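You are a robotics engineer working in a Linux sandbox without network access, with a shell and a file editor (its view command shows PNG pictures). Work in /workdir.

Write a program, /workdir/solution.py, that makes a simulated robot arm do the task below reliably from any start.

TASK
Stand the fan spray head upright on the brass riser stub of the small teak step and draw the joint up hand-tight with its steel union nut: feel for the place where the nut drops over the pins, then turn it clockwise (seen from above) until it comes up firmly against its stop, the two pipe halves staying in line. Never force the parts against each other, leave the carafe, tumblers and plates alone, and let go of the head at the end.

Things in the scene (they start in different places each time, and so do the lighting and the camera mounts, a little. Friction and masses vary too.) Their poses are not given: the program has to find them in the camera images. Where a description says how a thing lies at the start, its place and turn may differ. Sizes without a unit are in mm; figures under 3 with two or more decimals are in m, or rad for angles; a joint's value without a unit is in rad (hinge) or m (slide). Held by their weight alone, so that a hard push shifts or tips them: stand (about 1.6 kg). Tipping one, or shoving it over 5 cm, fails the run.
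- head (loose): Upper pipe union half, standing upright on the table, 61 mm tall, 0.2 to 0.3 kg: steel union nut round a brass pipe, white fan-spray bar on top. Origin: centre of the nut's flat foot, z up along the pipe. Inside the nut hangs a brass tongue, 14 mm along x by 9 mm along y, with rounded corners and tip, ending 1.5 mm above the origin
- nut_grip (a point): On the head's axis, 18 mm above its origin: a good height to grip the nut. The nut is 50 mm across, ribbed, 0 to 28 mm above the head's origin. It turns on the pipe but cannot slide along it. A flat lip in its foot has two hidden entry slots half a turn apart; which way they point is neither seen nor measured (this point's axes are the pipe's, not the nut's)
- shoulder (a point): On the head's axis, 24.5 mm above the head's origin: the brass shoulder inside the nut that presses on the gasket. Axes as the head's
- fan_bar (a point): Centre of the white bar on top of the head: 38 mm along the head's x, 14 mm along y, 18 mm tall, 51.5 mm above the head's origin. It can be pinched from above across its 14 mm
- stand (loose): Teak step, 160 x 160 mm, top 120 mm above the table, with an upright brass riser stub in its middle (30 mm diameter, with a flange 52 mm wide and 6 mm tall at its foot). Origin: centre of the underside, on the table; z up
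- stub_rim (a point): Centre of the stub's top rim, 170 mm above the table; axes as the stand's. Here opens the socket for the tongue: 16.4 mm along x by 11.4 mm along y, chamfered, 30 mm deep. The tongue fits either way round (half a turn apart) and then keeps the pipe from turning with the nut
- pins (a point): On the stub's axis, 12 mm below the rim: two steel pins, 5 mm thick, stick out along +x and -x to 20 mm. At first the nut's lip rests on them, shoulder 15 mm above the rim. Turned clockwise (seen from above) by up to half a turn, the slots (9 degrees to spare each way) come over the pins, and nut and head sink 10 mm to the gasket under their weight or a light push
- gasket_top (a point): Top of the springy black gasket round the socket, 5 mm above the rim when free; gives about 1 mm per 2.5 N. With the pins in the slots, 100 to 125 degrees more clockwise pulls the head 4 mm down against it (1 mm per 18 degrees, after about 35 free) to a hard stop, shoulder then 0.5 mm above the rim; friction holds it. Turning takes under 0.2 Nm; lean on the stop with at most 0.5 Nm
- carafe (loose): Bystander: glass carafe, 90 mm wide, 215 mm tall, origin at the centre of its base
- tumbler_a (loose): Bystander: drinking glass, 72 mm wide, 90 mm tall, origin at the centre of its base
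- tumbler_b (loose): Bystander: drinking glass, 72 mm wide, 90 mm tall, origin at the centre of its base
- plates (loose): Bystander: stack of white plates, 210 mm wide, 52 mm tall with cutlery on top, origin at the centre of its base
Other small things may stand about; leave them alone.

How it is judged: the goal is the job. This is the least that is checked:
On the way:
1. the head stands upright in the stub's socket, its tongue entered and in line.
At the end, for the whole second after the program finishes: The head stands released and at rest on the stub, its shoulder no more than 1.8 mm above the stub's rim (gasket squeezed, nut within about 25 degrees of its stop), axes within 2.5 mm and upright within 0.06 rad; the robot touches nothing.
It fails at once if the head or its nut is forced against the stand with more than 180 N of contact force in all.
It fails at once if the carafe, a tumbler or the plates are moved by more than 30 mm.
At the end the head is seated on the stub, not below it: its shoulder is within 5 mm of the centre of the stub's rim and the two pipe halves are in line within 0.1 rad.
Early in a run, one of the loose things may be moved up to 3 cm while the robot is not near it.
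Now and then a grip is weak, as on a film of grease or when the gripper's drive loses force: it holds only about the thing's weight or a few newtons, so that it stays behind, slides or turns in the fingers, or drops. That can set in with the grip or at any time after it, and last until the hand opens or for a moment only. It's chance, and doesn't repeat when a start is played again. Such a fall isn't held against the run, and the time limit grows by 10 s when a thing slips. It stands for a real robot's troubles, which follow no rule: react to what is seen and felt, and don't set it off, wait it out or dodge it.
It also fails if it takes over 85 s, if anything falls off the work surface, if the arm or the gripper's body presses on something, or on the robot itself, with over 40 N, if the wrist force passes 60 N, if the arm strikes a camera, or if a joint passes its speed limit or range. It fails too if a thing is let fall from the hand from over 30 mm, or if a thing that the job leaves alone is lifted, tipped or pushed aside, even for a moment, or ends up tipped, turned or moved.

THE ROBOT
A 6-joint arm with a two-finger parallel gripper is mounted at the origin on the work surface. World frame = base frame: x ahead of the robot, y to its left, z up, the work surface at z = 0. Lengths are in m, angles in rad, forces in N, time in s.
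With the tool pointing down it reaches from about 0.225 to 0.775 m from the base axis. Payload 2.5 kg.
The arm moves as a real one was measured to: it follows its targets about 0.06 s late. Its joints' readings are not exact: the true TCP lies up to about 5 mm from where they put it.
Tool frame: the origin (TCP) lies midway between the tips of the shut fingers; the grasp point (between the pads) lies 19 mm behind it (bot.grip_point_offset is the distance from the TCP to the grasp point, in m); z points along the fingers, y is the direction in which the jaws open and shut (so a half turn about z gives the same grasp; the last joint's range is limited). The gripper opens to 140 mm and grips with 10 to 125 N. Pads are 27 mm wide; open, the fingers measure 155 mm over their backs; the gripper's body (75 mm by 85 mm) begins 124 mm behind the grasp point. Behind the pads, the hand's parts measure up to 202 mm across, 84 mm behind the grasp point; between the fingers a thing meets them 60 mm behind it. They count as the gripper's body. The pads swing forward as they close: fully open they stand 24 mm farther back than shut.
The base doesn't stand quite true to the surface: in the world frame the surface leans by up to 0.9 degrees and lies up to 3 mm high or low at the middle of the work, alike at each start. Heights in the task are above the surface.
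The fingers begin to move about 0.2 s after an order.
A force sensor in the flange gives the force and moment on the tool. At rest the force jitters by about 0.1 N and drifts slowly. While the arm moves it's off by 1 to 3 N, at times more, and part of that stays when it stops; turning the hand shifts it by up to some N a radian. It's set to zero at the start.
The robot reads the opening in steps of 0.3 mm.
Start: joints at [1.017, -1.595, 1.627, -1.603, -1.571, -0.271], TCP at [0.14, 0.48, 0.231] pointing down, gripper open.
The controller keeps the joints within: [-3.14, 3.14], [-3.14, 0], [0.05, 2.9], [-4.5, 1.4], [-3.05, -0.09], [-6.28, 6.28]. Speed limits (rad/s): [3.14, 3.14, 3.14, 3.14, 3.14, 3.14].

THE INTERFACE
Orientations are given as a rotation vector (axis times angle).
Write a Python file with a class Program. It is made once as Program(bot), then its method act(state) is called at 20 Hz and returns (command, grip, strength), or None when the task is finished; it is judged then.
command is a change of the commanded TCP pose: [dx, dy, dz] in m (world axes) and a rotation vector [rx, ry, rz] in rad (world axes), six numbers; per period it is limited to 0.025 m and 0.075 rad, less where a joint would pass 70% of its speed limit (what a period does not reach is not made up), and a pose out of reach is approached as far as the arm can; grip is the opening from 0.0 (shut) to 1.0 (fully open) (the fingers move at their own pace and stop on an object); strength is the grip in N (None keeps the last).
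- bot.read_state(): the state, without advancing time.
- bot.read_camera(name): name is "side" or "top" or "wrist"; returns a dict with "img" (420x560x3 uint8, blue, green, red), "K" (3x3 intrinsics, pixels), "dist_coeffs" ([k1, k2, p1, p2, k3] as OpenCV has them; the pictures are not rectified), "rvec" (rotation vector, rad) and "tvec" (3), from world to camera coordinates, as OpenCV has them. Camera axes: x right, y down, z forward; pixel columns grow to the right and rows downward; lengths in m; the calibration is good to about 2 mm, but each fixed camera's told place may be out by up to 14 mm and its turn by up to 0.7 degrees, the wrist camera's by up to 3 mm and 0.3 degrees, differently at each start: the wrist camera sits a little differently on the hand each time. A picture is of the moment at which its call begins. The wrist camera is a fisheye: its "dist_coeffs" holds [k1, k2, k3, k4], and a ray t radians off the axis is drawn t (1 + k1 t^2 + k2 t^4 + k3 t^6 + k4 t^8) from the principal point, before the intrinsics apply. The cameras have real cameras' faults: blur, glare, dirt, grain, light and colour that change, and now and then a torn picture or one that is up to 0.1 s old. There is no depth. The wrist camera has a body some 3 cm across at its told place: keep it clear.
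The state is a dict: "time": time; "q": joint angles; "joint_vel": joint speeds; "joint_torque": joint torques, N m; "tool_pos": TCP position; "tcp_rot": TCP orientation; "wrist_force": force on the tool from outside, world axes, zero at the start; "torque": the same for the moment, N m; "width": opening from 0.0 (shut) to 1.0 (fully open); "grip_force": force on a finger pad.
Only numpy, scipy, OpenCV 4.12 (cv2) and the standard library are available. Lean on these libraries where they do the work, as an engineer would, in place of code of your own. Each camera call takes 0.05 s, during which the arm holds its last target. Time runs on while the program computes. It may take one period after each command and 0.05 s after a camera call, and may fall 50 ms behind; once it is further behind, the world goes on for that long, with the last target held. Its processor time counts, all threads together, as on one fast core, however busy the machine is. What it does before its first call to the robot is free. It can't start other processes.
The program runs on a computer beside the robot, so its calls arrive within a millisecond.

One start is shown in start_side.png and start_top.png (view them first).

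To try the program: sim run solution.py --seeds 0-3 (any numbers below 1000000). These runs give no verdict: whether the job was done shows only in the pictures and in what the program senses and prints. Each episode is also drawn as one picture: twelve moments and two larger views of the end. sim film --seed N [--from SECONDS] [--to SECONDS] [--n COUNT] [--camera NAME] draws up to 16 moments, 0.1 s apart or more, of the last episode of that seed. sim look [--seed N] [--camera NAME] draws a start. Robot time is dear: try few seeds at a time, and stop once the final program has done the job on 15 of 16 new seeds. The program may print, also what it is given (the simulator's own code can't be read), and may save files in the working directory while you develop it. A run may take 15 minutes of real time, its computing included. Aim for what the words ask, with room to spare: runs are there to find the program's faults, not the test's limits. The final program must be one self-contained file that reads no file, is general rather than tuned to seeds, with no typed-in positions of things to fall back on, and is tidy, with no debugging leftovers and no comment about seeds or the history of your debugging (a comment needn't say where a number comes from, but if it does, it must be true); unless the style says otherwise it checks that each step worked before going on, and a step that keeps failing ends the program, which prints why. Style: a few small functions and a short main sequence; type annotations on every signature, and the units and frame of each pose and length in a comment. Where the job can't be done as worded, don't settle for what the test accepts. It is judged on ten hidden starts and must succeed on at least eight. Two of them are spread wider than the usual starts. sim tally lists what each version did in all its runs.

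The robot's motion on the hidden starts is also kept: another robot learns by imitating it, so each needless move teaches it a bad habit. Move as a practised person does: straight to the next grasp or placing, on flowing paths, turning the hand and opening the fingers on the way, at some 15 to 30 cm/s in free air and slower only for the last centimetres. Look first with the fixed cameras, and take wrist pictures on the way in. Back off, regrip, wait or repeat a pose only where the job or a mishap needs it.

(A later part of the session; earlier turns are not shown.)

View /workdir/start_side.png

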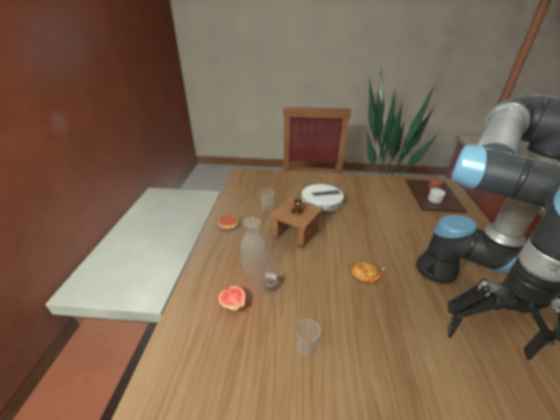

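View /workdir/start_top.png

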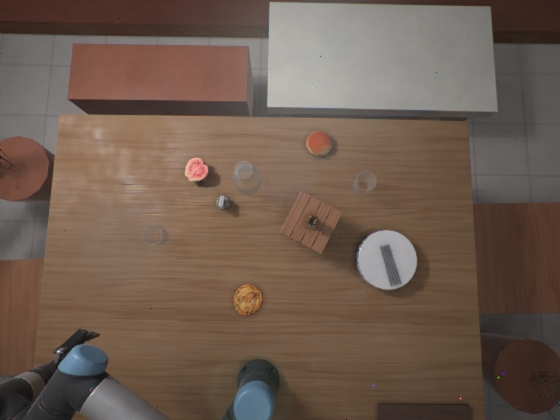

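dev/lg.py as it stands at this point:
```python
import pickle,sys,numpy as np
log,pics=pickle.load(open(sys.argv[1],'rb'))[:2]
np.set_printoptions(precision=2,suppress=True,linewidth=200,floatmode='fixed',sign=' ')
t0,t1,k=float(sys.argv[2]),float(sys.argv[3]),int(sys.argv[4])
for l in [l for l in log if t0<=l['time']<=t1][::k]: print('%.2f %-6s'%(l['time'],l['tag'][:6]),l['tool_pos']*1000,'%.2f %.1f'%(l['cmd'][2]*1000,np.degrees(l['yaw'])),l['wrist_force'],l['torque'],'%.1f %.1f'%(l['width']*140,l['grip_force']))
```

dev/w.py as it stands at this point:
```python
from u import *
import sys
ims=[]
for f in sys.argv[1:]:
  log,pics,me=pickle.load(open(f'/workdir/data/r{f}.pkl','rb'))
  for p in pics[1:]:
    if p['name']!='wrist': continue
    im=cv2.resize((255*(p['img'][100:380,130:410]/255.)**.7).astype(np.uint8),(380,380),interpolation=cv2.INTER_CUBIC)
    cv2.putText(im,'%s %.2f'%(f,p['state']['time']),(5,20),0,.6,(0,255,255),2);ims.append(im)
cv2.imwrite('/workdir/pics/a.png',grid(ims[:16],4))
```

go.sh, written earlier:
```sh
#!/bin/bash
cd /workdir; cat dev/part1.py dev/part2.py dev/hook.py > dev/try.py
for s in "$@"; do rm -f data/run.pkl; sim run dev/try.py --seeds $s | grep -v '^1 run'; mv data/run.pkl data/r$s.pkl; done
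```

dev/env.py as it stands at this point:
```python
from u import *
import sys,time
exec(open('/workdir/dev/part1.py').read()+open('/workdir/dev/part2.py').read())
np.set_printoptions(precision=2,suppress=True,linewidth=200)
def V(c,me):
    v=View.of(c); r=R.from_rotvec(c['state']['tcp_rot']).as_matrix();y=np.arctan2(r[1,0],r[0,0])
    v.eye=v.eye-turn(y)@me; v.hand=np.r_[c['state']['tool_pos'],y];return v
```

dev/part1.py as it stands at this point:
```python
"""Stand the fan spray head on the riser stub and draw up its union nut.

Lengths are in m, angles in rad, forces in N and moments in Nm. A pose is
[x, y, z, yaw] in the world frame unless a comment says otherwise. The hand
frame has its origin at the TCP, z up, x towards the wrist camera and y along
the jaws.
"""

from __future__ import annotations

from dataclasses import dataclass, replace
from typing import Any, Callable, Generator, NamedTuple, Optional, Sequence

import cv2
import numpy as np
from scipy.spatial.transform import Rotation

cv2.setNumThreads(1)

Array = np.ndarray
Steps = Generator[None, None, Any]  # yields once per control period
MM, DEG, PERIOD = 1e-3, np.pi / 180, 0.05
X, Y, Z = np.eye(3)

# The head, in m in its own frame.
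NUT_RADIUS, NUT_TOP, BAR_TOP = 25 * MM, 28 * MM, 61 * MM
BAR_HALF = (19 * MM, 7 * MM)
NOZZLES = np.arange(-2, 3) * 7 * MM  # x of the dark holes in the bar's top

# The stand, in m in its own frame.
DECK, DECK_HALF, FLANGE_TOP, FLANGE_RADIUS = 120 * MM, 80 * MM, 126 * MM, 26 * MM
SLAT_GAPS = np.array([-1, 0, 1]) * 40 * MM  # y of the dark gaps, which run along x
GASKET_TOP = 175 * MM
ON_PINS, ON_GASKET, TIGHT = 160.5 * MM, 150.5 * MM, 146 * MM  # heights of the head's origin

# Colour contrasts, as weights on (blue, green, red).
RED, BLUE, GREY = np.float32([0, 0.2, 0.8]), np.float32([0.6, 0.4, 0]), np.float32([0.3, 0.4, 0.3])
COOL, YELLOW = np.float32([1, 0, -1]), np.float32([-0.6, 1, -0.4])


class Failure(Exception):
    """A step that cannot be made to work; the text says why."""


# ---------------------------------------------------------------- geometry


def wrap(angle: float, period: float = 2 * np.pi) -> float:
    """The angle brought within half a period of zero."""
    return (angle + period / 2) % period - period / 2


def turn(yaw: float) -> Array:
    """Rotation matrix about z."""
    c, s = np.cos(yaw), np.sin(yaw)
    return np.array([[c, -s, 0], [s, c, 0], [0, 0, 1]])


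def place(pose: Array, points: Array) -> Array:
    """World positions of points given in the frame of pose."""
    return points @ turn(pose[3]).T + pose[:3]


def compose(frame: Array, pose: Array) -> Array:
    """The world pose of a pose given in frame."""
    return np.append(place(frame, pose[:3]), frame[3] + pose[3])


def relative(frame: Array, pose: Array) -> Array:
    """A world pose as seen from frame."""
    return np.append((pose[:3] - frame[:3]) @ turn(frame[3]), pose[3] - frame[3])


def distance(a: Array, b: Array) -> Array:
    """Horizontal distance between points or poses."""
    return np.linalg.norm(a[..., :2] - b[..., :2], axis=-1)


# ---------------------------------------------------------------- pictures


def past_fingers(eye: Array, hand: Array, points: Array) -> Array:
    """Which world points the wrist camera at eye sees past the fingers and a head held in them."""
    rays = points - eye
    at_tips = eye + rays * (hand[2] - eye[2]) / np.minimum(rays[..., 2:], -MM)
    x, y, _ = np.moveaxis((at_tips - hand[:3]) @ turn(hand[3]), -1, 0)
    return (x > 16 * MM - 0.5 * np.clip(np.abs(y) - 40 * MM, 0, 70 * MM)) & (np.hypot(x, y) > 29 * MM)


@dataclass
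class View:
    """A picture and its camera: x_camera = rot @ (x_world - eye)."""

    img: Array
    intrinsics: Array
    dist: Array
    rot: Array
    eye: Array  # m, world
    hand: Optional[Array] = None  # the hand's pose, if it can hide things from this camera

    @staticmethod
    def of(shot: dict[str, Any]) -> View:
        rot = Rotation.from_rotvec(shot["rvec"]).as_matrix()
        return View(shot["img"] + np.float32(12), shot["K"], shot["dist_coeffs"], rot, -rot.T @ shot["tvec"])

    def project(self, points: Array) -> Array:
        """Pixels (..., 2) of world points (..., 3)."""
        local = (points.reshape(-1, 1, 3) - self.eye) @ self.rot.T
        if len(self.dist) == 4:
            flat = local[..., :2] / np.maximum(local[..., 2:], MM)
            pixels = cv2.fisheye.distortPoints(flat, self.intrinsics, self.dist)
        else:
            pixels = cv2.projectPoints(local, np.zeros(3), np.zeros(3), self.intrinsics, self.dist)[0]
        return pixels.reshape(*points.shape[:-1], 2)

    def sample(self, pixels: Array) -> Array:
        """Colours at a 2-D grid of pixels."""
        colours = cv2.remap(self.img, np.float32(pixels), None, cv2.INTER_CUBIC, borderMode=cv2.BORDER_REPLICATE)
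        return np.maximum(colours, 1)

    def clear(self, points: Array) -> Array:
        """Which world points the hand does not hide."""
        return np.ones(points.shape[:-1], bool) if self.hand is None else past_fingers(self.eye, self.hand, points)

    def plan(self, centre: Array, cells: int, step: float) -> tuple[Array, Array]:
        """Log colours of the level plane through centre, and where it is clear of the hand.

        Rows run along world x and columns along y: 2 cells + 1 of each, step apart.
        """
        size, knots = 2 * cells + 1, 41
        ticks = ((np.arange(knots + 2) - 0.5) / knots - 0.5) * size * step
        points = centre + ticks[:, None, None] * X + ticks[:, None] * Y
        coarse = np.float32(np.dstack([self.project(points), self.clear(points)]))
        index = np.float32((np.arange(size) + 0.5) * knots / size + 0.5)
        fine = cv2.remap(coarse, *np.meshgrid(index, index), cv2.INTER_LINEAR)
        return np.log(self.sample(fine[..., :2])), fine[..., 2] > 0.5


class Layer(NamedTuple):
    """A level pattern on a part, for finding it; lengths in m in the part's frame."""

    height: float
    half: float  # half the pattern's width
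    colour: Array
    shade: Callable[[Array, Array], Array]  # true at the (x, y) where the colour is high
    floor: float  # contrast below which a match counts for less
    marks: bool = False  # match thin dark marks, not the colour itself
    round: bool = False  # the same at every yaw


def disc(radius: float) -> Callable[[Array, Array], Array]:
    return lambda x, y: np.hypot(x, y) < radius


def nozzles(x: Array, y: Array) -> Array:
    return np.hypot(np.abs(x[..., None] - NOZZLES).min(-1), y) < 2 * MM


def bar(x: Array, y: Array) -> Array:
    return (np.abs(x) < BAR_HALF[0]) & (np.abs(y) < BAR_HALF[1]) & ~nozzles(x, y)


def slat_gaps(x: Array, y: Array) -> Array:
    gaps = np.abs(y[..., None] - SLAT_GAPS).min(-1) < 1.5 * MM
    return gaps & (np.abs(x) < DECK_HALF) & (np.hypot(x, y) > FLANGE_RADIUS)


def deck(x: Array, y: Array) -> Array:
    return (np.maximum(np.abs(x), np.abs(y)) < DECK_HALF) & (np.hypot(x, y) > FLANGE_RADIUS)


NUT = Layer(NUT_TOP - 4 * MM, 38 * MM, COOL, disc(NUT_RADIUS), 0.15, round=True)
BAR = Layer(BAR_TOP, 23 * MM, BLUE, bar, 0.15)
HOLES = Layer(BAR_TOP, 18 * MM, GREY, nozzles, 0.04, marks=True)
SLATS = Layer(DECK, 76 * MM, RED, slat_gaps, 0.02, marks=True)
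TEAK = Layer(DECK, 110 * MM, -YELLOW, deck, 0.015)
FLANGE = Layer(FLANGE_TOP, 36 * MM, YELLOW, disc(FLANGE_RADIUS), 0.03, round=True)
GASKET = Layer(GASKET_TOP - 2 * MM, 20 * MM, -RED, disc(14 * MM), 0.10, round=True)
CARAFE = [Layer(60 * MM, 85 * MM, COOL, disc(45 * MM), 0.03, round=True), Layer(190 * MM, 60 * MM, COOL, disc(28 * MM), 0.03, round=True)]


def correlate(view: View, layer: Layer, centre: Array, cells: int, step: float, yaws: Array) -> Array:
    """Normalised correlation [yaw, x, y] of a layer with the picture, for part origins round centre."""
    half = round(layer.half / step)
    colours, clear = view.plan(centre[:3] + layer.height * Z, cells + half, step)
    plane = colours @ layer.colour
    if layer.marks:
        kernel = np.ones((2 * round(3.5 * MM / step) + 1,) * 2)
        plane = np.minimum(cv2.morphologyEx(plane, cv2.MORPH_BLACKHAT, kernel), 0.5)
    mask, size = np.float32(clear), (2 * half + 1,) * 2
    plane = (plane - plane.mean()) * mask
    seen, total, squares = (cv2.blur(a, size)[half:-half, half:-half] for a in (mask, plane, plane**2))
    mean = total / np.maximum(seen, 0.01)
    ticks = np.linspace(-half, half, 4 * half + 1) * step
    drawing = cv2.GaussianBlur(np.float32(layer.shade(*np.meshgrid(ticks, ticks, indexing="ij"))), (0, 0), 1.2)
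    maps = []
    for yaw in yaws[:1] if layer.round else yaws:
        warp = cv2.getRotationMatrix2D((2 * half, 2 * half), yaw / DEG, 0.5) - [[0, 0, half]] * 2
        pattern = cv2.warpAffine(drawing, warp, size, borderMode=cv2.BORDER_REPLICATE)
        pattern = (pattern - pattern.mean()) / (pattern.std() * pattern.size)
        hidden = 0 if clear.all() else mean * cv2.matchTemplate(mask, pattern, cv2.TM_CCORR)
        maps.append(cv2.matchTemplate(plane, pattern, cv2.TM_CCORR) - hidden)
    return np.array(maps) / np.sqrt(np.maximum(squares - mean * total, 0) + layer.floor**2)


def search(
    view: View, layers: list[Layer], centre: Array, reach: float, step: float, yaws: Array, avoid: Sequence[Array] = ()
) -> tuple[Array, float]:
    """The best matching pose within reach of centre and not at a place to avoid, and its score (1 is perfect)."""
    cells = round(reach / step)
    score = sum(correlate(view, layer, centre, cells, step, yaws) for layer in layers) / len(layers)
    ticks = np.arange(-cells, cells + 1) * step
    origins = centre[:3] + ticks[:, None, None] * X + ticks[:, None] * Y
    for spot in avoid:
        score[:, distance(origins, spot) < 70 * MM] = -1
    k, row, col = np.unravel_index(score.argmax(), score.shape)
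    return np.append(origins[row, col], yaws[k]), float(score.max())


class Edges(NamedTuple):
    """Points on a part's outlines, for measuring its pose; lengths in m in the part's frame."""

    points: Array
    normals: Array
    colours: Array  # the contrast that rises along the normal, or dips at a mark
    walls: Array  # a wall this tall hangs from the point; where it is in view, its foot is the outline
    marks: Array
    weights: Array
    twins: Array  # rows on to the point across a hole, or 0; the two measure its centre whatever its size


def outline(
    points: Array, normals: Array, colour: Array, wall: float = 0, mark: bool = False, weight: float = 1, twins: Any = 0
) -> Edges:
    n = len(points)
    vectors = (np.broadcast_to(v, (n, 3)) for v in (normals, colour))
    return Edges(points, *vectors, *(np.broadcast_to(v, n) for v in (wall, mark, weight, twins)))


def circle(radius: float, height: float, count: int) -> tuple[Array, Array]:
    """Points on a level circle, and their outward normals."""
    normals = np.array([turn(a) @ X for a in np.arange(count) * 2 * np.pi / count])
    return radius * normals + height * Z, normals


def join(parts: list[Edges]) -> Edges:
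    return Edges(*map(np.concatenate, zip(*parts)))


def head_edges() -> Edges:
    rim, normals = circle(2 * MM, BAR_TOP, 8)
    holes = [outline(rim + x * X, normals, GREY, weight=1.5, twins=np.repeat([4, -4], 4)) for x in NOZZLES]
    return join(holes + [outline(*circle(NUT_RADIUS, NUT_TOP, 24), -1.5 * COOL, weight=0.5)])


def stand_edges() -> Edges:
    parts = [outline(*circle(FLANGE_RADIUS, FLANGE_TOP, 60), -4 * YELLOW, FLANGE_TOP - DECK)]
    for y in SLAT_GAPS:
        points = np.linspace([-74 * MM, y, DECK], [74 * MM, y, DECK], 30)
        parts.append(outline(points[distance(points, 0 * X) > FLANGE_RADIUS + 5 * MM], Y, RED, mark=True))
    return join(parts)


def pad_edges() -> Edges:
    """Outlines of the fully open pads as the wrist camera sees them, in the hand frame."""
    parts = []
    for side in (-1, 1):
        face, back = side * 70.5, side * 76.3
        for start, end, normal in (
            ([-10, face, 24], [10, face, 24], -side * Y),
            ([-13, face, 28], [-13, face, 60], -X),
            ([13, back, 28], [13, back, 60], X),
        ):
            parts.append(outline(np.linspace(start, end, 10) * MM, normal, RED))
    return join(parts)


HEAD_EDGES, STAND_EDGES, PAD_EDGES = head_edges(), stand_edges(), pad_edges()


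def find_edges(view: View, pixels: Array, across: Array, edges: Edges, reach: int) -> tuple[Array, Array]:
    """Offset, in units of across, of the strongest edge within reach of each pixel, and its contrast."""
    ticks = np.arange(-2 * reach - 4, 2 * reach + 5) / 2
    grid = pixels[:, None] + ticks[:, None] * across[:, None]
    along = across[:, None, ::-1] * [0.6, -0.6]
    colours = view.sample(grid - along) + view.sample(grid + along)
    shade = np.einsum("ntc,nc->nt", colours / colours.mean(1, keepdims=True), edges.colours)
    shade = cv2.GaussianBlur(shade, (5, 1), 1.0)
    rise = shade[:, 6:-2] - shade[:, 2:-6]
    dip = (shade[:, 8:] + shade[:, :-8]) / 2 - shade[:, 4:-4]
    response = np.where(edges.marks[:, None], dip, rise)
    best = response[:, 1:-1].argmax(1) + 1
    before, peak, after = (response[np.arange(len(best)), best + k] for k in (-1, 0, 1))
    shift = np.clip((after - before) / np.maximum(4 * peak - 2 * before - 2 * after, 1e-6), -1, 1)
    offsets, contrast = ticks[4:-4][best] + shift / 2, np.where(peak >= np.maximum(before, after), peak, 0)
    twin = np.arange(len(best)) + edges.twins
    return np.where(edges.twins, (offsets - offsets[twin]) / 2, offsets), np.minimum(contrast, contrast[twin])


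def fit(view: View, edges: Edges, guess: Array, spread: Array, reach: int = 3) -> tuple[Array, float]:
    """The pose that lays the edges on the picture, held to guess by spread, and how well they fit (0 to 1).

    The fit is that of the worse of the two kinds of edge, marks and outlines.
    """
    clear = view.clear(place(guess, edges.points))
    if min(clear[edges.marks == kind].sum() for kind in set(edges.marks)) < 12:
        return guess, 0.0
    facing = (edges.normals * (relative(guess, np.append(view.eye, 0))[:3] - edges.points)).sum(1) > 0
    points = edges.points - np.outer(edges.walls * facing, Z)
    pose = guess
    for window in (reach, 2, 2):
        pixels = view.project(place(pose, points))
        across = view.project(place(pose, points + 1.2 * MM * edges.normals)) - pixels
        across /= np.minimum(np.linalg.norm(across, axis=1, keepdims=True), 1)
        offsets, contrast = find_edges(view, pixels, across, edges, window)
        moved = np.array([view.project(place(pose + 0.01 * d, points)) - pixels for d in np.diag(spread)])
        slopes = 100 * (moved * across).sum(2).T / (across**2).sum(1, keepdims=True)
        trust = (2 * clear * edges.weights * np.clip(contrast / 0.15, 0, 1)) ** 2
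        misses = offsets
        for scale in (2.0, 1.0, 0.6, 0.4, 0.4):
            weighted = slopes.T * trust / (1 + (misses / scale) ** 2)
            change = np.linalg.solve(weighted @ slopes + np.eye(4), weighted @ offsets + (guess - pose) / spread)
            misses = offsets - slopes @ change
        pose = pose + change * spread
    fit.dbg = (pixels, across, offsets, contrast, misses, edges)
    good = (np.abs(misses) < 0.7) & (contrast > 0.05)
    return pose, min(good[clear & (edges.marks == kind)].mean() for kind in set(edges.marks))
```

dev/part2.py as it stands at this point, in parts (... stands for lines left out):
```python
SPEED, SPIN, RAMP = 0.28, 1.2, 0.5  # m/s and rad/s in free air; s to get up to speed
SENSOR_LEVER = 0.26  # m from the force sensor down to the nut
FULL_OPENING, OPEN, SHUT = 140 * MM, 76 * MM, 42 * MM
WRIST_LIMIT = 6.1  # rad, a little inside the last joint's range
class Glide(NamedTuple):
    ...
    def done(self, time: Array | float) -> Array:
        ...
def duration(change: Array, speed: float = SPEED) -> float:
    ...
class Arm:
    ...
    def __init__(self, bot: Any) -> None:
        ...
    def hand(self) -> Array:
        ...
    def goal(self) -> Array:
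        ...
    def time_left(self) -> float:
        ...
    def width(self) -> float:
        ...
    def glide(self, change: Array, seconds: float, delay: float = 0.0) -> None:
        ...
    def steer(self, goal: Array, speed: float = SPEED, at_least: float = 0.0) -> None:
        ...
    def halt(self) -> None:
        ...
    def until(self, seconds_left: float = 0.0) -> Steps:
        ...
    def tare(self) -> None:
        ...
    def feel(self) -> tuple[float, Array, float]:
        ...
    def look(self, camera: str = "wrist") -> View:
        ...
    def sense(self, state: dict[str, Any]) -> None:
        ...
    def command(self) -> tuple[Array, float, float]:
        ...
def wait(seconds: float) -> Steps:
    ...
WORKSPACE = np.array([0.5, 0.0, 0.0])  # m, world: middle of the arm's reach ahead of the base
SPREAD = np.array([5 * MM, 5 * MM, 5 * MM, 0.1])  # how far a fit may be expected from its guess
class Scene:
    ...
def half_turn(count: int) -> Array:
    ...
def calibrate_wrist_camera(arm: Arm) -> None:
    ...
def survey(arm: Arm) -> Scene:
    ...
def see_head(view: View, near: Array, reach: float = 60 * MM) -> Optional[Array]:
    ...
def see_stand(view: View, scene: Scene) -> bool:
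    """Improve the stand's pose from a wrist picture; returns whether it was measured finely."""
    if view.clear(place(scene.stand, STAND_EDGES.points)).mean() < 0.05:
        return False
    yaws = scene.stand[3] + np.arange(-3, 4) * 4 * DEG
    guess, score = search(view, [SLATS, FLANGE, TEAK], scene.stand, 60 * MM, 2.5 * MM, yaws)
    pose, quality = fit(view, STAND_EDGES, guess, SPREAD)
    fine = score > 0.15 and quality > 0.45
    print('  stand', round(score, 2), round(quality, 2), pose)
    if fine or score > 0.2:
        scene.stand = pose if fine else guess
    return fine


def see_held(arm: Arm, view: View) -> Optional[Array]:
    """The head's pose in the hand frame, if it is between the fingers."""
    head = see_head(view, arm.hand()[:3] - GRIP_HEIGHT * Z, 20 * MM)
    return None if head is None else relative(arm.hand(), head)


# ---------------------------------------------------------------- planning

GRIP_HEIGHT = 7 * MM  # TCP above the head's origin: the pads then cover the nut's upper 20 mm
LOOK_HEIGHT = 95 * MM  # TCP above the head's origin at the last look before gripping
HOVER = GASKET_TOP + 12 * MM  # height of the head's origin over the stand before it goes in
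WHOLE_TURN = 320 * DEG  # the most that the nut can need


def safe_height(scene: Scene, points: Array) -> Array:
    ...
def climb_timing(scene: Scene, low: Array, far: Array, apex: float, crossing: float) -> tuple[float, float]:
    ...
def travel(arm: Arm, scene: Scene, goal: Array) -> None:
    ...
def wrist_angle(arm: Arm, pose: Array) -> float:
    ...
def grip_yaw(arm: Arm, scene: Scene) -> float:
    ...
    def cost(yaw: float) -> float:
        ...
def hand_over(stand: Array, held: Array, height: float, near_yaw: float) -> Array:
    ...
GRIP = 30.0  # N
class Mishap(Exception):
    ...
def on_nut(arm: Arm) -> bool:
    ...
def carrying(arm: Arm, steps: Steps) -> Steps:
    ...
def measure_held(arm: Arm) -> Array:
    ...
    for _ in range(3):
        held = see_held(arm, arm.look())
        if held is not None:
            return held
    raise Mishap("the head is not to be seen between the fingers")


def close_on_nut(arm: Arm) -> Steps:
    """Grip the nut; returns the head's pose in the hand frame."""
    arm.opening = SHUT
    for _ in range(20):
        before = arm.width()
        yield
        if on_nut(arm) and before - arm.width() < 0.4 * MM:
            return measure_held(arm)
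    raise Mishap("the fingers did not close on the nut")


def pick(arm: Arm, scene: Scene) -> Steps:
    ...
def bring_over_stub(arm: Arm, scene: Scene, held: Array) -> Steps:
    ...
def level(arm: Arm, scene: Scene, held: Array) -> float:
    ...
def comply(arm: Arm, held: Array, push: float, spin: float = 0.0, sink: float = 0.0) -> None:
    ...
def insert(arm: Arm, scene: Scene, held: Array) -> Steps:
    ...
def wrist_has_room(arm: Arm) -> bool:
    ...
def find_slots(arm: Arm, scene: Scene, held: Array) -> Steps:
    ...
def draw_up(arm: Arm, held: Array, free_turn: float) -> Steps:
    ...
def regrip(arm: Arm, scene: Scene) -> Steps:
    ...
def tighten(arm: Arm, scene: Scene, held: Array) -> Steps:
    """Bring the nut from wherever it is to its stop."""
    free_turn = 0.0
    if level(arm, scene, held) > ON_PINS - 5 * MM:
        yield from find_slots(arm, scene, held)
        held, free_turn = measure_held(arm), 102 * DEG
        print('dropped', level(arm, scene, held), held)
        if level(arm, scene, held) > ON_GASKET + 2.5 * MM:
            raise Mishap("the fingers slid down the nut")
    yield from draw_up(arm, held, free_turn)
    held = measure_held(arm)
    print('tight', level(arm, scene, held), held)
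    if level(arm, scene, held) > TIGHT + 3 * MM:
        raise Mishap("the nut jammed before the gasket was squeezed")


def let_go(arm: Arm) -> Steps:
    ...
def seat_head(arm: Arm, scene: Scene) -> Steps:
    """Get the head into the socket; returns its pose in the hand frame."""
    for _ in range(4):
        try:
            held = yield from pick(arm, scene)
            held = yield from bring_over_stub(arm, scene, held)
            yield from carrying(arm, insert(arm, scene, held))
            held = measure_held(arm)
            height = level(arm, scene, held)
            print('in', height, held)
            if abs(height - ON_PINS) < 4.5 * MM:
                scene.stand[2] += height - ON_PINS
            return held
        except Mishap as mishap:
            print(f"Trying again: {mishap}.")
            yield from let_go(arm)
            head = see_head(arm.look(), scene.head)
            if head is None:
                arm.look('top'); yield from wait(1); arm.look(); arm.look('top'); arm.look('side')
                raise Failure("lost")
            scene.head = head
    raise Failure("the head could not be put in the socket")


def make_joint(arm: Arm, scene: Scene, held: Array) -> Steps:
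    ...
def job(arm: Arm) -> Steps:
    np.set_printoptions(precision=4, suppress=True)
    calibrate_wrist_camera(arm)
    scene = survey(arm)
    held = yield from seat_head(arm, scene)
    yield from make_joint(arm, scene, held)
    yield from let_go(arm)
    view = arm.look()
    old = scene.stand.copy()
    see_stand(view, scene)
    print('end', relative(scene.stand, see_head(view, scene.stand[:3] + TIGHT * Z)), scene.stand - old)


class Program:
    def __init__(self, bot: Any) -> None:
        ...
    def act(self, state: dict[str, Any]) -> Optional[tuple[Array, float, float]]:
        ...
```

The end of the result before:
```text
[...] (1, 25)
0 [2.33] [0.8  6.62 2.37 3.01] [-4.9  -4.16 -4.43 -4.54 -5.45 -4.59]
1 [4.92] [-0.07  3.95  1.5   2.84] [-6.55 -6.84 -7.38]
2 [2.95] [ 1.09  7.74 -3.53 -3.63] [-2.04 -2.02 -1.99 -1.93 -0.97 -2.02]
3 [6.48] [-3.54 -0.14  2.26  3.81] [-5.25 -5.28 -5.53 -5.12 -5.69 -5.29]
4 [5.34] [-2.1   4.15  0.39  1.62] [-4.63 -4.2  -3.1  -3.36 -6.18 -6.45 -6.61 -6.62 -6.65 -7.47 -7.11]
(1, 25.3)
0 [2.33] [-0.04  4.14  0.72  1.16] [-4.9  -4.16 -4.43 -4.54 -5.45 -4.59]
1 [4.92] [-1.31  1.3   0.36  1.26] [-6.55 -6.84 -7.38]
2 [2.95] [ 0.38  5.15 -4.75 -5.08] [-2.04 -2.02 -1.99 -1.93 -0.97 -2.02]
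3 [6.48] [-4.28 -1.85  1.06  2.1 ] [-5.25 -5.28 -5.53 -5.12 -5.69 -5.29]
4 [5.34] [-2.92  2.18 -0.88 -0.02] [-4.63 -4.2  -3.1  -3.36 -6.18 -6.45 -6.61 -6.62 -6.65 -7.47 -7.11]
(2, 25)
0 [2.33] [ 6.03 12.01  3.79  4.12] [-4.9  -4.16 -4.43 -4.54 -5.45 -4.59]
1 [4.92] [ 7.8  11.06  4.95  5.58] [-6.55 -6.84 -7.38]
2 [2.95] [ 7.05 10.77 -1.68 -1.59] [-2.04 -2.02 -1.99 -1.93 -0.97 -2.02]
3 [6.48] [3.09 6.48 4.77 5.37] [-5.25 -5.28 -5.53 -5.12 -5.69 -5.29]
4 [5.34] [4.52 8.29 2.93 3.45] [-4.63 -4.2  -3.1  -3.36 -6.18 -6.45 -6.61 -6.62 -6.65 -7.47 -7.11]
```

```bash
cd /workdir; python3 - <<'E'
s=open('dev/part1.py').read()
s=s.replace('NUT_TOP, 24), -1.5 * COOL, weight=0.5)','NUT_TOP, 24), -1.5 * COOL, weight=0.75)')
open('dev/part1.py','w').write(s)
s=open('dev/part2.py').read()
s=s.replace('fine or score > 0.2:','fine or score > 0.28:').replace('GRIP_HEIGHT = 7 * MM','GRIP_HEIGHT = 8 * MM').replace("upper 20 mm","upper 18 mm")
s=s.replace('''def close_on_nut''','''def recheck(arm: Arm, held: Array) -> Array:
    """The head's pose in the hand frame: as before, unless a picture shows that it has slid."""
    seen = measure_held(arm)
    print('  recheck', seen)
    return seen if np.linalg.norm(seen[:3] - held[:3]) > 3.5 * MM else held


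def close_on_nut''')
s=s.replace('''            held = measure_held(arm)
            height''','''            held = recheck(arm, held)
            height''').replace('held, free_turn = measure_held(arm), 102','held, free_turn = recheck(arm, held), 105').replace('''    held = measure_held(arm)
    print('tight\'''','''    held = recheck(arm, held)
    print('tight\'''').replace('TIGHT + 3 * MM','TIGHT + 3.5 * MM')
s=s.replace('''    old = scene.stand.copy()
    see_stand(view, scene)
    print('end', relative(scene.stand, see_head(view, scene.stand[:3] + TIGHT * Z)), scene.stand - old)''','''    print('end', relative(scene.stand, see_head(view, scene.stand[:3] + TIGHT * Z)), fit(view, STAND_EDGES, scene.stand, SPREAD)[0] - scene.stand)''')
open('dev/part2.py','w').write(s)
E
dev/go.sh 5 6 7 8 9 10 | grep -v 'drawn'
```

```text
seed 5: ran (16.17 s, 0.07 s of it while the program computed)
  peaks (forces smoothed over 0.04 s; joint_speed as a share of its limit): {'wrist_N': 5.94, 'joint_speed': 0.29}
  printed:
      stand 0.34 0.62 [ 0.4669 -0.2523 -0.0007 -0.2387]
    head [ 0.623   0.0403  0.0036 -0.7717] 0.54 0.61
      stand 0.34 0.72 [ 0.4665 -0.2479 -0.0005 -0.2111]
    head [ 0.6216  0.0431  0.0076 -0.7631] 0.59 0.94
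    held [-0.0016 -0.0003 -0.0113  0.3904]
      stand 0.34 0.63 [ 0.4674 -0.2466  0.0014 -0.2151]
    held [-0.0013 -0.0002 -0.0106  0.3873] 0.43 0.86
      stand 0.27 0.65 [ 0.4671 -0.2463 -0.0005 -0.2111]
    held [-0.0013 -0.0002 -0.0106  0.3873] 0.41 0.84
      recheck [-0.0012 -0.0002 -0.0105  0.3865]
    in 0.16224276945957627 [-0.0013 -0.0002 -0.0106  0.3873]
      recheck [-0.0013 -0.0002 -0.0107  1.4203]
    dropped 0.150210391607888 [-0.0013 -0.0002 -0.0106  0.3873]
    stop 126 [0.0321 0.0492 0.0443 0.1057 0.2244] 0.29473423301523305
      recheck [-0.0017 -0.0001 -0.0107  3.6222]
    tight 0.14671543732912004 [-0.0013 -0.0002 -0.0106  0.3873]
    end [ 0.0002 -0.0004  0.1471 -0.3596] [ 0.001   0.0006  0.0016 -0.011 ]
seed 6: ran (16.27 s, 0.12 s of it while the program computed)
  peaks (forces smoothed over 0.04 s; joint_speed as a share of its limit): {'wrist_N': 6.57, 'joint_speed': 0.29}
  printed:
      stand 0.31 0.38 [ 0.5183  0.1443 -0.     -0.1343]
    head [ 0.524  -0.1759  0.0006 -0.0409] 0.57 0.73
      stand 0.29 0.38 [ 0.5153  0.1473  0.0002 -0.1435]
    head [ 0.5237 -0.1741  0.0022 -0.0298] 0.58 0.94
    held [ 0.0008  0.0002 -0.0083 -0.441 ]
      stand 0.31 0.6 [ 0.5169  0.1455  0.0027 -0.119 ]
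    held [ 0.0007  0.0002 -0.0088 -0.4463] 0.42 0.89
      stand 0.25 0.83 [ 0.518   0.1449  0.0061 -0.1248]
    held [ 0.0008  0.0002 -0.0087 -0.4457] 0.40 0.88
      recheck [ 0.0004  0.0002 -0.0092 -0.444 ]
    in 0.15972065427715304 [ 0.0008  0.0002 -0.0087 -0.4457]
      recheck [ 0.0007  0.0002 -0.0088 -0.2224]
    dropped 0.14962823979290701 [ 0.0008  0.0002 -0.0087 -0.4457]
    stop 127 [ 0.0143 -0.0031  0.0311  0.0836  0.1838] 0.25794606025218964
      recheck [ 0.0013  0.0003 -0.0076  1.9964]
    tight 0.14669421834855348 [ 0.0008  0.0002 -0.0087 -0.4457]
    end [ 0.0009 -0.0014  0.1471 -0.3519] [ 0.0019 -0.0007 -0.0017 -0.0077]
seed 7: ran (15.32 s, 0.12 s of it while the program computed)
  peaks (forces smoothed over 0.04 s; joint_speed as a share of its limit): {'wrist_N': 6.22, 'joint_speed': 0.29}
  printed:
      stand 0.46 0.72 [ 0.4343 -0.0943  0.0002 -0.2822]
    head [ 0.5382  0.1231  0.0035 -0.014 ] 0.66 0.88
      stand 0.47 0.35 [ 0.4563 -0.0823  0.0027 -0.2722]
    head [ 0.5366  0.1248  0.0068 -0.0127] 0.66 0.94
    held [-0.0004 -0.0002 -0.0091  0.6209]
      stand 0.49 0.65 [ 0.456  -0.0821  0.0027 -0.2843]
    held [-0.0003 -0.0002 -0.0089  0.62  ] 0.52 0.89
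      stand 0.35 0.89 [ 0.455  -0.0813  0.002  -0.2761]
    held [-0.0002 -0.0001 -0.0088  0.6156] 0.47 0.88
      recheck [-0.0002 -0.0001 -0.0088  0.616 ]
    in 0.16177029395267437 [-0.0002 -0.0001 -0.0088  0.6156]
      recheck [-0.0003 -0.0001 -0.0091  1.1671]
    dropped 0.1494907671759966 [-0.0002 -0.0001 -0.0088  0.6156]
    stop 127 [-0.0011  0.0085  0.0597  0.126   0.2366] 0.3293296930940883
      recheck [-0.0005 -0.     -0.0086  3.3789]
    tight 0.14680418092841382 [-0.0002 -0.0001 -0.0088  0.6156]
    end [ 0.0001 -0.001   0.1469 -0.3543] [ 0.0007 -0.0001  0.0015 -0.0031]
seed 8: ran (17.45 s, 0.15 s of it while the program computed)
  peaks (forces smoothed over 0.04 s; joint_speed as a share of its limit): {'wrist_N': 5.36, 'joint_speed': 0.29}
  printed:
      stand 0.41 0.38 [0.5026 0.2418 0.0052 0.2779]
    head [ 0.5322 -0.2679  0.003  -0.415 ] 0.60 0.83
      stand 0.21 0.2 [0.5002 0.2459 0.0012 0.2692]
    head [ 0.5329 -0.2665  0.0041 -0.4191] 0.60 0.97
    held [ 0.0001 -0.0001 -0.0104 -0.6595]
      stand 0.55 0.7 [0.5019 0.2461 0.0068 0.2954]
    held [ 0.0009 -0.0002 -0.0087 -0.6629] 0.41 0.83
      stand 0.43 0.54 [0.5022 0.2461 0.009  0.2845]
    held [ 0.0007 -0.0002 -0.0094 -0.661 ] 0.42 0.78
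      recheck [ 0.0007 -0.0002 -0.0085 -0.6588]
    in 0.16028177012431294 [ 0.0007 -0.0002 -0.0094 -0.661 ]
      recheck [-0.0002 -0.0002 -0.0108 -0.0998]
    dropped 0.15012396413057646 [ 0.0007 -0.0002 -0.0094 -0.661 ]
    stop 126 [0.001  0.0112 0.0323 0.0918 0.1767] 0.2923105241867552
      recheck [ 0.0002  0.     -0.0108  2.0976]
    tight 0.1468025603572315 [ 0.0007 -0.0002 -0.0094 -0.661 ]
    end [-0.0016 -0.0013  0.1462 -0.3541] [-0.0006  0.     -0.0023 -0.0064]
seed 9: ran (15.75 s, 0.1 s of it while the program computed)
  peaks (forces smoothed over 0.04 s; joint_speed as a share of its limit): {'wrist_N': 5.94, 'joint_speed': 0.29}
  printed:
      stand 0.3 0.57 [ 0.6173 -0.2176 -0.0002  0.2469]
    head [0.5173 0.174  0.0045 0.532 ] 0.60 0.89
      stand 0.23 0.31 [ 0.6156 -0.2166 -0.0024  0.3029]
    head [0.5156 0.1755 0.0069 0.5457] 0.59 0.98
    held [-0.0012 -0.0003 -0.0085  1.3532]
      stand 0.42 0.63 [ 0.6139 -0.2069  0.0037  0.2742]
    held [-0.0012 -0.0002 -0.0088  1.3534] 0.47 0.84
      stand 0.29 0.92 [ 0.6132 -0.2061  0.0012  0.2738]
    held [-0.0013 -0.0002 -0.0091  1.3529] 0.47 0.84
      recheck [-0.0012 -0.0002 -0.0089  1.3536]
    in 0.16080728649000506 [-0.0013 -0.0002 -0.0091  1.3529]
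      recheck [-0.001  -0.0001 -0.0084  1.865 ]
    dropped 0.15016511218687764 [-0.0013 -0.0002 -0.0091  1.3529]
    stop 126 [-0.0045  0.0049  0.0086  0.054   0.1442] 0.22736375764715439
      recheck [-0.001  -0.0002 -0.0076  4.0672]
    tight 0.1467631303534232 [-0.0013 -0.0002 -0.0091  1.3529]
    end [-0.0002 -0.0005  0.1476 -0.3477] [ 0.0008  0.0005 -0.0001 -0.0008]
seed 10: ran (16.34 s, 0.09 s of it while the program computed)
  peaks (forces smoothed over 0.04 s; joint_speed as a share of its limit): {'wrist_N': 6.64, 'joint_speed': 0.48}
  printed:
      stand 0.48 0.7 [ 0.5101  0.038   0.0006 -0.3538]
    head None 0.29 0.27
      stand 0.52 0.5 [ 0.509   0.0399  0.0002 -0.3551]
    head [ 0.4653 -0.1054  0.0036  0.5965] 0.63 0.94
    held [ 0.0005 -0.0002 -0.0094 -0.6838]
      stand 0.48 0.55 [ 0.4948  0.0499  0.0016 -0.3555]
    held [ 0.0012 -0.0002 -0.0077 -0.6878] 0.50 0.80
      stand 0.37 0.73 [ 0.4962  0.049   0.0064 -0.3485]
    held [ 0.0013 -0.0003 -0.0075 -0.6852] 0.40 0.80
      recheck [ 0.0014 -0.0003 -0.0074 -0.6846]
    in 0.16014725615262915 [ 0.0013 -0.0003 -0.0075 -0.6852]
      recheck [ 0.001  -0.0003 -0.0087  0.3068]
    dropped 0.15016590036529018 [ 0.0013 -0.0003 -0.0075 -0.6852]
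    stop 126 [ 0.0004 -0.0041  0.0239  0.072   0.1573] 0.25488772915494
      recheck [ 0.0014 -0.0002 -0.0074  2.5005]
    tight 0.14673053569041486 [ 0.0013 -0.0003 -0.0075 -0.6852]
    end [-0.0006 -0.0015  0.147  -0.3535] [-0.0008 -0.0007 -0.002  -0.0122]
```

```bash
cd /workdir; python3 dev/lg.py data/r10.pkl 2.3 6.6 2; sim film --seed 10 --from 2.6 --to 6 --n 12 --camera side; python3 dev/w.py 10
```

View /workdir/pics/a.png

```text
2.34 pick   [ 389.50   40.56  231.23] 231.08 73.8 [ 1.34 -0.42 -0.29] [ 0.00  0.02 -0.02] 75.9 0.0
2.49 pick   [ 404.75   13.45  229.83] 228.18 73.8 [-1.22  3.55  1.80] [ 0.50  0.34 -0.01] 75.9 0.0
2.59 pick   [416.83  -7.08 224.81] 218.35 73.8 [-0.73  0.21  1.60] [ 0.02  0.00 -0.02] 75.9 0.0
2.69 pick   [430.43 -31.03 211.21] 200.01 73.8 [-0.38  0.05 -0.02] [-0.01  0.00 -0.02] 75.9 0.0
2.79 pick   [443.70 -54.44 189.66] 174.95 73.8 [-0.14  1.11  0.21] [-0.10 -0.05 -0.01] 75.9 0.0
2.89 pick   [454.87 -74.40 163.03] 147.58 73.8 [ 0.51 -0.85  0.06] [-0.16 -0.07 -0.01] 75.9 0.0
2.99 pick   [462.33 -87.92 136.37] 123.22 73.8 [ 1.42  0.17 -0.92] [-0.16 -0.07 -0.00] 75.9 0.0
3.09 pick   [465.83 -94.39 114.74] 106.01 73.8 [-0.39 -1.59 -1.65] [-0.14 -0.07 -0.02] 75.9 0.0
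3.24 pick   [466.88 -96.56 101.38] 97.58 73.8 [-0.83  0.40  0.29] [ 0.04 -0.05 -0.02] 75.9 0.0
3.34 pick   [ 465.96 -101.05   95.89] 93.79 73.8 [-0.71  0.28 -0.66] [-0.04  0.00 -0.02] 75.9 0.0
3.44 pick   [ 465.52 -105.22   90.48] 85.06 73.8 [ 0.41 -0.51  1.00] [-0.12  0.03  0.00] 75.9 0.0
3.54 pick   [ 465.51 -105.64   79.32] 70.84 73.8 [ 0.18  0.96 -0.01] [-0.03  0.00  0.00] 75.9 0.0
3.64 pick   [ 465.46 -105.54   63.53] 53.60 73.8 [ 1.14 -0.98  0.28] [-0.00  0.01 -0.00] 75.9 0.0
3.74 pick   [ 465.33 -105.46   46.06] 36.66 73.8 [ 1.52 -0.29  1.18] [-0.00  0.02  0.01] 75.9 0.0
3.84 pick   [ 465.17 -105.39   30.33] 23.19 73.8 [-0.61 -2.04  0.73] [ 0.01  0.01 -0.05] 75.9 0.0
3.94 pick   [ 465.07 -105.33   19.05] 15.04 73.8 [ 0.60  0.92 -0.47] [-0.02  0.03  0.01] 75.9 0.0
4.04 close_ [ 465.12 -105.36   13.27] 11.92 73.8 [-0.00  0.25 -1.24] [ 0.00  0.01 -0.02] 75.9 0.0
4.14 close_ [ 465.15 -105.38   11.56] 11.58 73.8 [ 0.10  0.35 -0.77] [-0.01  0.02 -0.00] 75.9 0.0
4.24 close_ [ 465.26 -105.43   11.53] 11.58 73.8 [-0.30  0.30 -0.07] [-0.01 -0.01 -0.01] 66.0 0.0
4.34 close_ [ 465.50 -105.58   11.86] 11.58 73.8 [-1.19  0.30  5.19] [ 0.23  0.45 -0.00] 48.8 29.5
4.49 carryi [ 465.46 -105.55   11.85] 11.69 73.8 [-0.35  0.24  4.31] [ 0.06  0.25 -0.00] 48.8 29.5
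4.59 carryi [ 465.08 -105.33   12.47] 14.55 73.8 [-0.48 -1.31 -3.41] [ 0.00  0.04 -0.02] 48.5 29.9
4.69 carryi [ 464.83 -105.21   17.84] 24.30 73.8 [-1.21 -1.00 -4.58] [ 0.03  0.04 -0.03] 48.5 30.0
4.79 carryi [ 464.79 -105.19   31.20] 42.55 73.8 [-1.02  0.20 -4.57] [ 0.00  0.03 -0.01] 48.5 30.0
4.89 carryi [ 464.91 -105.23   52.70] 67.69 73.8 [-0.83  1.32 -3.60] [-0.01  0.03 -0.02] 48.5 30.0
4.99 carryi [ 465.28 -104.84   79.53] 95.58 73.2 [-2.17 -1.26 -3.35] [-0.03  0.04 -0.05] 48.5 30.0
5.09 carryi [ 466.35 -101.78  107.64] 123.58 71.1 [-0.22 -1.37 -3.80] [-0.14  0.05 -0.01] 48.5 30.0
5.19 carryi [468.72 -93.99 135.57] 150.93 67.0 [-2.68  0.14 -4.49] [-0.10  0.07 -0.03] 48.5 30.0
5.29 carryi [472.64 -81.26 161.39] 173.76 61.3 [-0.24 -1.85 -1.89] [-0.10  0.04 -0.00] 48.5 30.0
5.39 carryi [477.52 -65.17 181.06] 188.68 54.9 [ 1.04  0.06 -2.40] [-0.01  0.02 -0.00] 48.5 30.0
5.49 carryi [482.56 -48.11 192.30] 195.35 48.5 [ 0.25  1.65 -2.64] [ 0.00  0.02 -0.01] 48.5 30.0
5.64 carryi [488.07 -28.68 196.41] 196.57 42.0 [-1.13 -1.12 -1.69] [-0.59  0.16  0.01] 48.5 30.0
5.74 carryi [492.05 -13.85 196.39] 196.56 35.6 [ 0.08  1.07 -3.38] [-0.07 -0.04 -0.00] 48.5 30.0
5.84 carryi [ 495.24    4.36  196.39] 196.52 29.4 [ 1.34  0.33 -3.42] [-0.01 -0.04  0.03] 48.5 30.0
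5.94 carryi [ 496.22   22.48  196.28] 196.46 24.2 [ 1.28  2.45 -1.14] [ 0.05 -0.02  0.02] 48.5 30.0
6.04 carryi [ 495.42   37.26  196.24] 196.41 20.8 [ 1.23  4.40 -1.19] [ 0.13  0.01  0.02] 48.5 30.0
6.14 carryi [ 494.18   46.26  196.21] 196.39 19.3 [ 0.28  1.86 -3.52] [ 0.14  0.05 -0.00] 48.5 30.0
6.24 carryi [ 493.56   49.56  196.21] 196.38 19.0 [-0.26  2.52 -2.78] [ 0.05  0.03 -0.02] 48.5 30.0
6.39 carryi [ 493.52   49.76  196.53] 197.99 19.1 [ 0.06  2.07 -3.01] [-0.04  0.04 -0.03] 48.5 30.0
6.49 carryi [ 494.49   49.15  197.80] 197.26 19.3 [ 0.53  1.31 -1.21] [-0.08 -0.00  0.00] 48.5 30.0
6.59 carryi [ 494.85   48.86  195.64] 193.79 19.3 [ 0.77  1.46 -1.70] [-0.07  0.03  0.01] 48.5 30.0
picture: /workdir/pics/part_0_10.png
```

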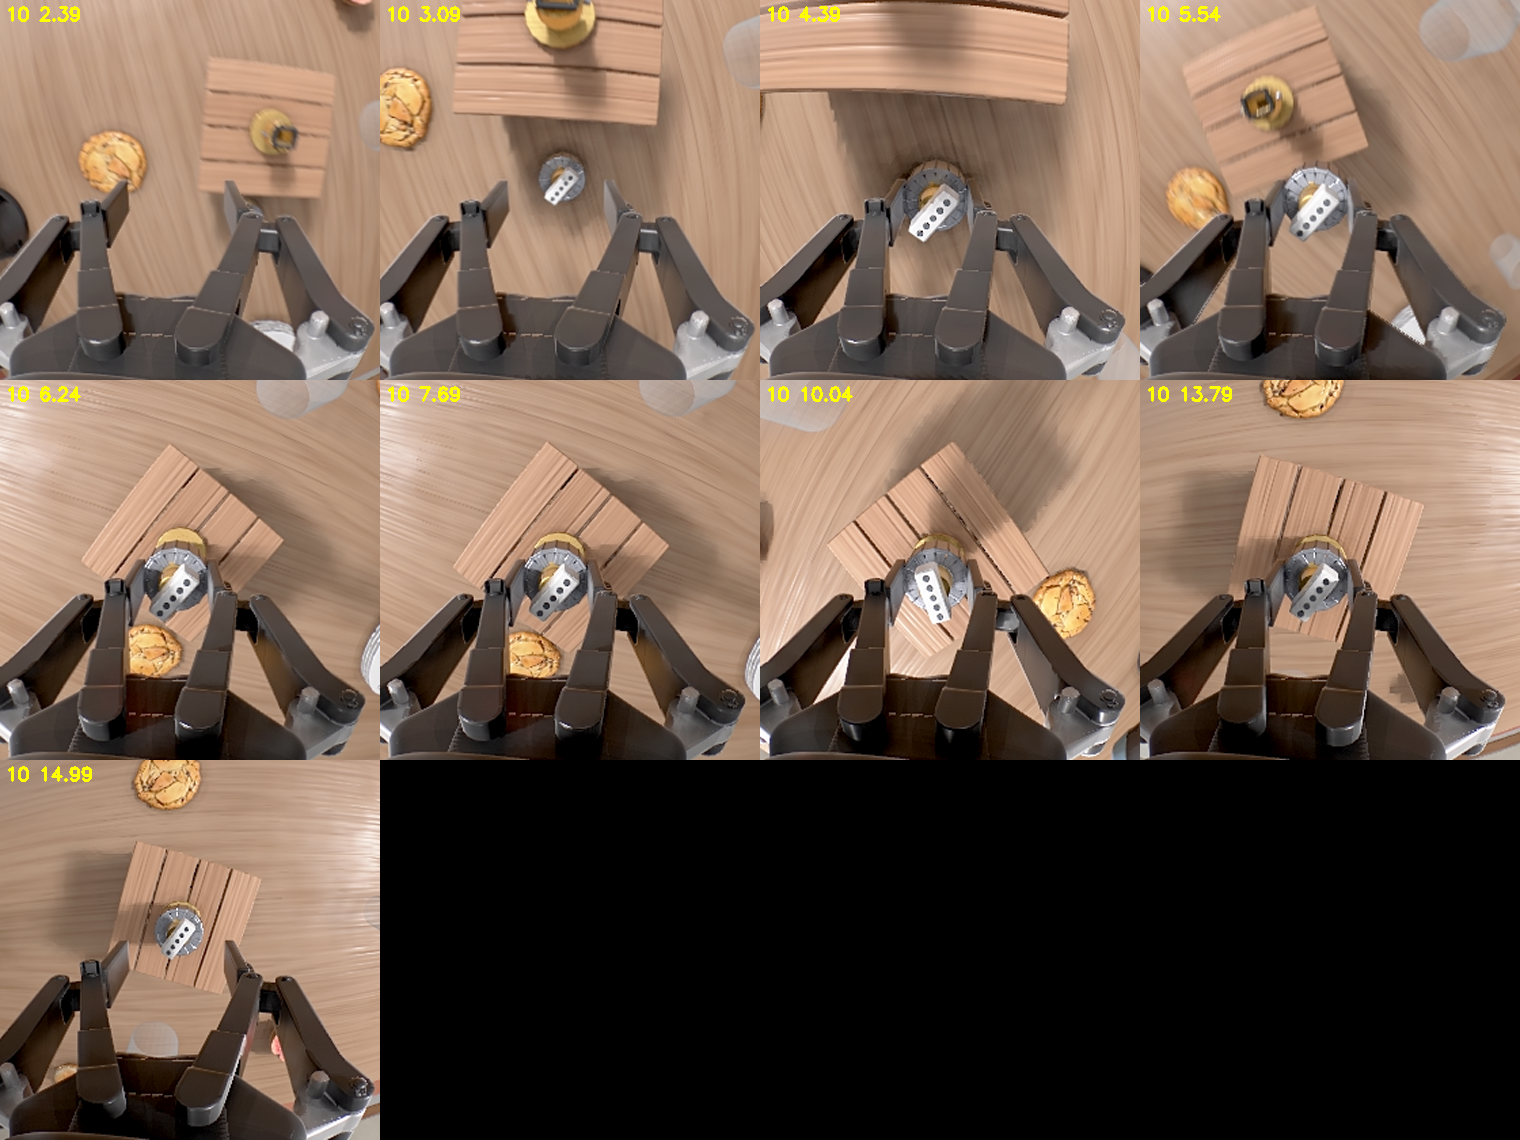

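```bash
cd /workdir; cat > dev/st.py <<'E'
import pickle,sys,numpy as np
for n in sys.argv[1:]:
    log,pics,me=pickle.load(open(f'/workdir/data/r{n}.pkl','rb'))
    tg=np.array([l['tag'] for l in log]);g=np.array([l['grip_force'] for l in log]);w=np.array([l['width']*140 for l in log])
    W=np.array([np.r_[l['wrist_force'],l['torque']]-l['zero'] for l in log]);t=np.array([l['time'] for l in log])
    hold=np.isin(tg,['carrying','find_slots','draw_up','insert','lower']);o=''
    ins=(tg=='carrying')&np.array([not np.allclose(l['zero'],log[np.argmax(tg=='carrying')]['zero']) for l in log])
    for k,m in (('ins',ins|(tg=='insert')),('find',tg=='find_slots'),('draw',tg=='draw_up')):
        if m.any():
            tz=W[m,5]; d=[tz[i]-np.median(tz[max(i-10,0):i-2]) for i in range(3,len(tz)-(6 if k=='draw' else 0))]
            o+=' | %s %.1fs side %.1f up %.1f..%.1f rise %.2f'%(k,m.sum()*.05,np.hypot(W[m,3],W[m,4]).max()/.26,W[m,2].min(),W[m,2].max(),max(d or [0]))
    print(n,'grip %.1f w %.1f'%(g[hold].min(),w[hold].min()),'q6 %.1f..%.1f'%(min(l['q'][5] for l in log),max(l['q'][5] for l in log)),o)
E
python3 dev/st.py 0 2 3 4 5 6 7 8 9 10
```

```text
0 grip 29.9 w 48.8 q6 -1.6..3.2  | ins 1.3s side 1.2 up -1.4..4.6 rise 0.01 | find 2.2s side 4.2 up 0.6..7.8 rise 0.01 | draw 3.9s side 1.9 up -1.5..5.1 rise 0.07
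2 grip 30.5 w 48.5 q6 -1.5..2.3  | ins 1.1s side 1.1 up -0.5..5.2 rise 0.03 | find 2.0s side 3.5 up 0.2..8.1 rise 0.03 | draw 3.8s side 1.3 up -1.3..4.4 rise 0.05
3 grip 29.5 w 48.5 q6 -0.4..2.3  | ins 1.2s side 1.9 up -0.8..6.0 rise 0.03 | find 1.5s side 1.5 up 0.2..6.8 rise 0.02 | draw 3.9s side 1.9 up -1.4..4.5 rise 0.06
4 grip 29.8 w 48.5 q6 -0.9..3.1  | ins 1.0s side 2.2 up -0.6..7.3 rise 0.02 | find 2.0s side 3.2 up 0.9..8.1 rise 0.02 | draw 4.0s side 1.2 up -1.2..4.8 rise 0.29
5 grip 29.9 w 48.5 q6 -0.3..3.5  | ins 1.0s side 1.5 up -0.8..4.6 rise 0.04 | find 2.3s side 1.5 up 0.5..7.6 rise 0.04 | draw 3.7s side 1.6 up -1.2..4.4 rise 0.09
6 grip 29.8 w 48.5 q6 -1.0..2.5  | ins 1.3s side 1.2 up -0.7..3.9 rise 0.03 | find 1.5s side 2.9 up 0.3..7.3 rise 0.06 | draw 3.8s side 1.8 up -0.5..5.1 rise 0.06
7 grip 29.8 w 48.5 q6 -0.3..3.5  | ins 1.1s side 1.4 up -0.3..5.3 rise 0.01 | find 1.9s side 3.7 up 0.3..7.6 rise 0.03 | draw 3.8s side 2.3 up -1.5..5.8 rise 0.08
8 grip 29.8 w 48.5 q6 -1.0..2.4  | ins 1.2s side 1.3 up -1.0..5.2 rise 0.04 | find 1.8s side 2.5 up 0.2..7.4 rise 0.02 | draw 3.7s side 2.2 up -1.4..4.3 rise 0.07
9 grip 29.7 w 48.5 q6 -0.3..3.6  | ins 1.2s side 1.4 up -1.0..4.1 rise 0.02 | find 1.7s side 1.4 up 0.3..8.1 rise 0.03 | draw 3.7s side 1.7 up -1.4..4.4 rise 0.03
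10 grip 29.5 w 48.5 q6 -1.8..3.0  | ins 1.3s side 0.7 up -0.6..4.1 rise 0.03 | find 2.3s side 4.3 up 0.3..8.3 rise 0.04 | draw 3.7s side 1.6 up -1.7..5.2 rise 0.06
```

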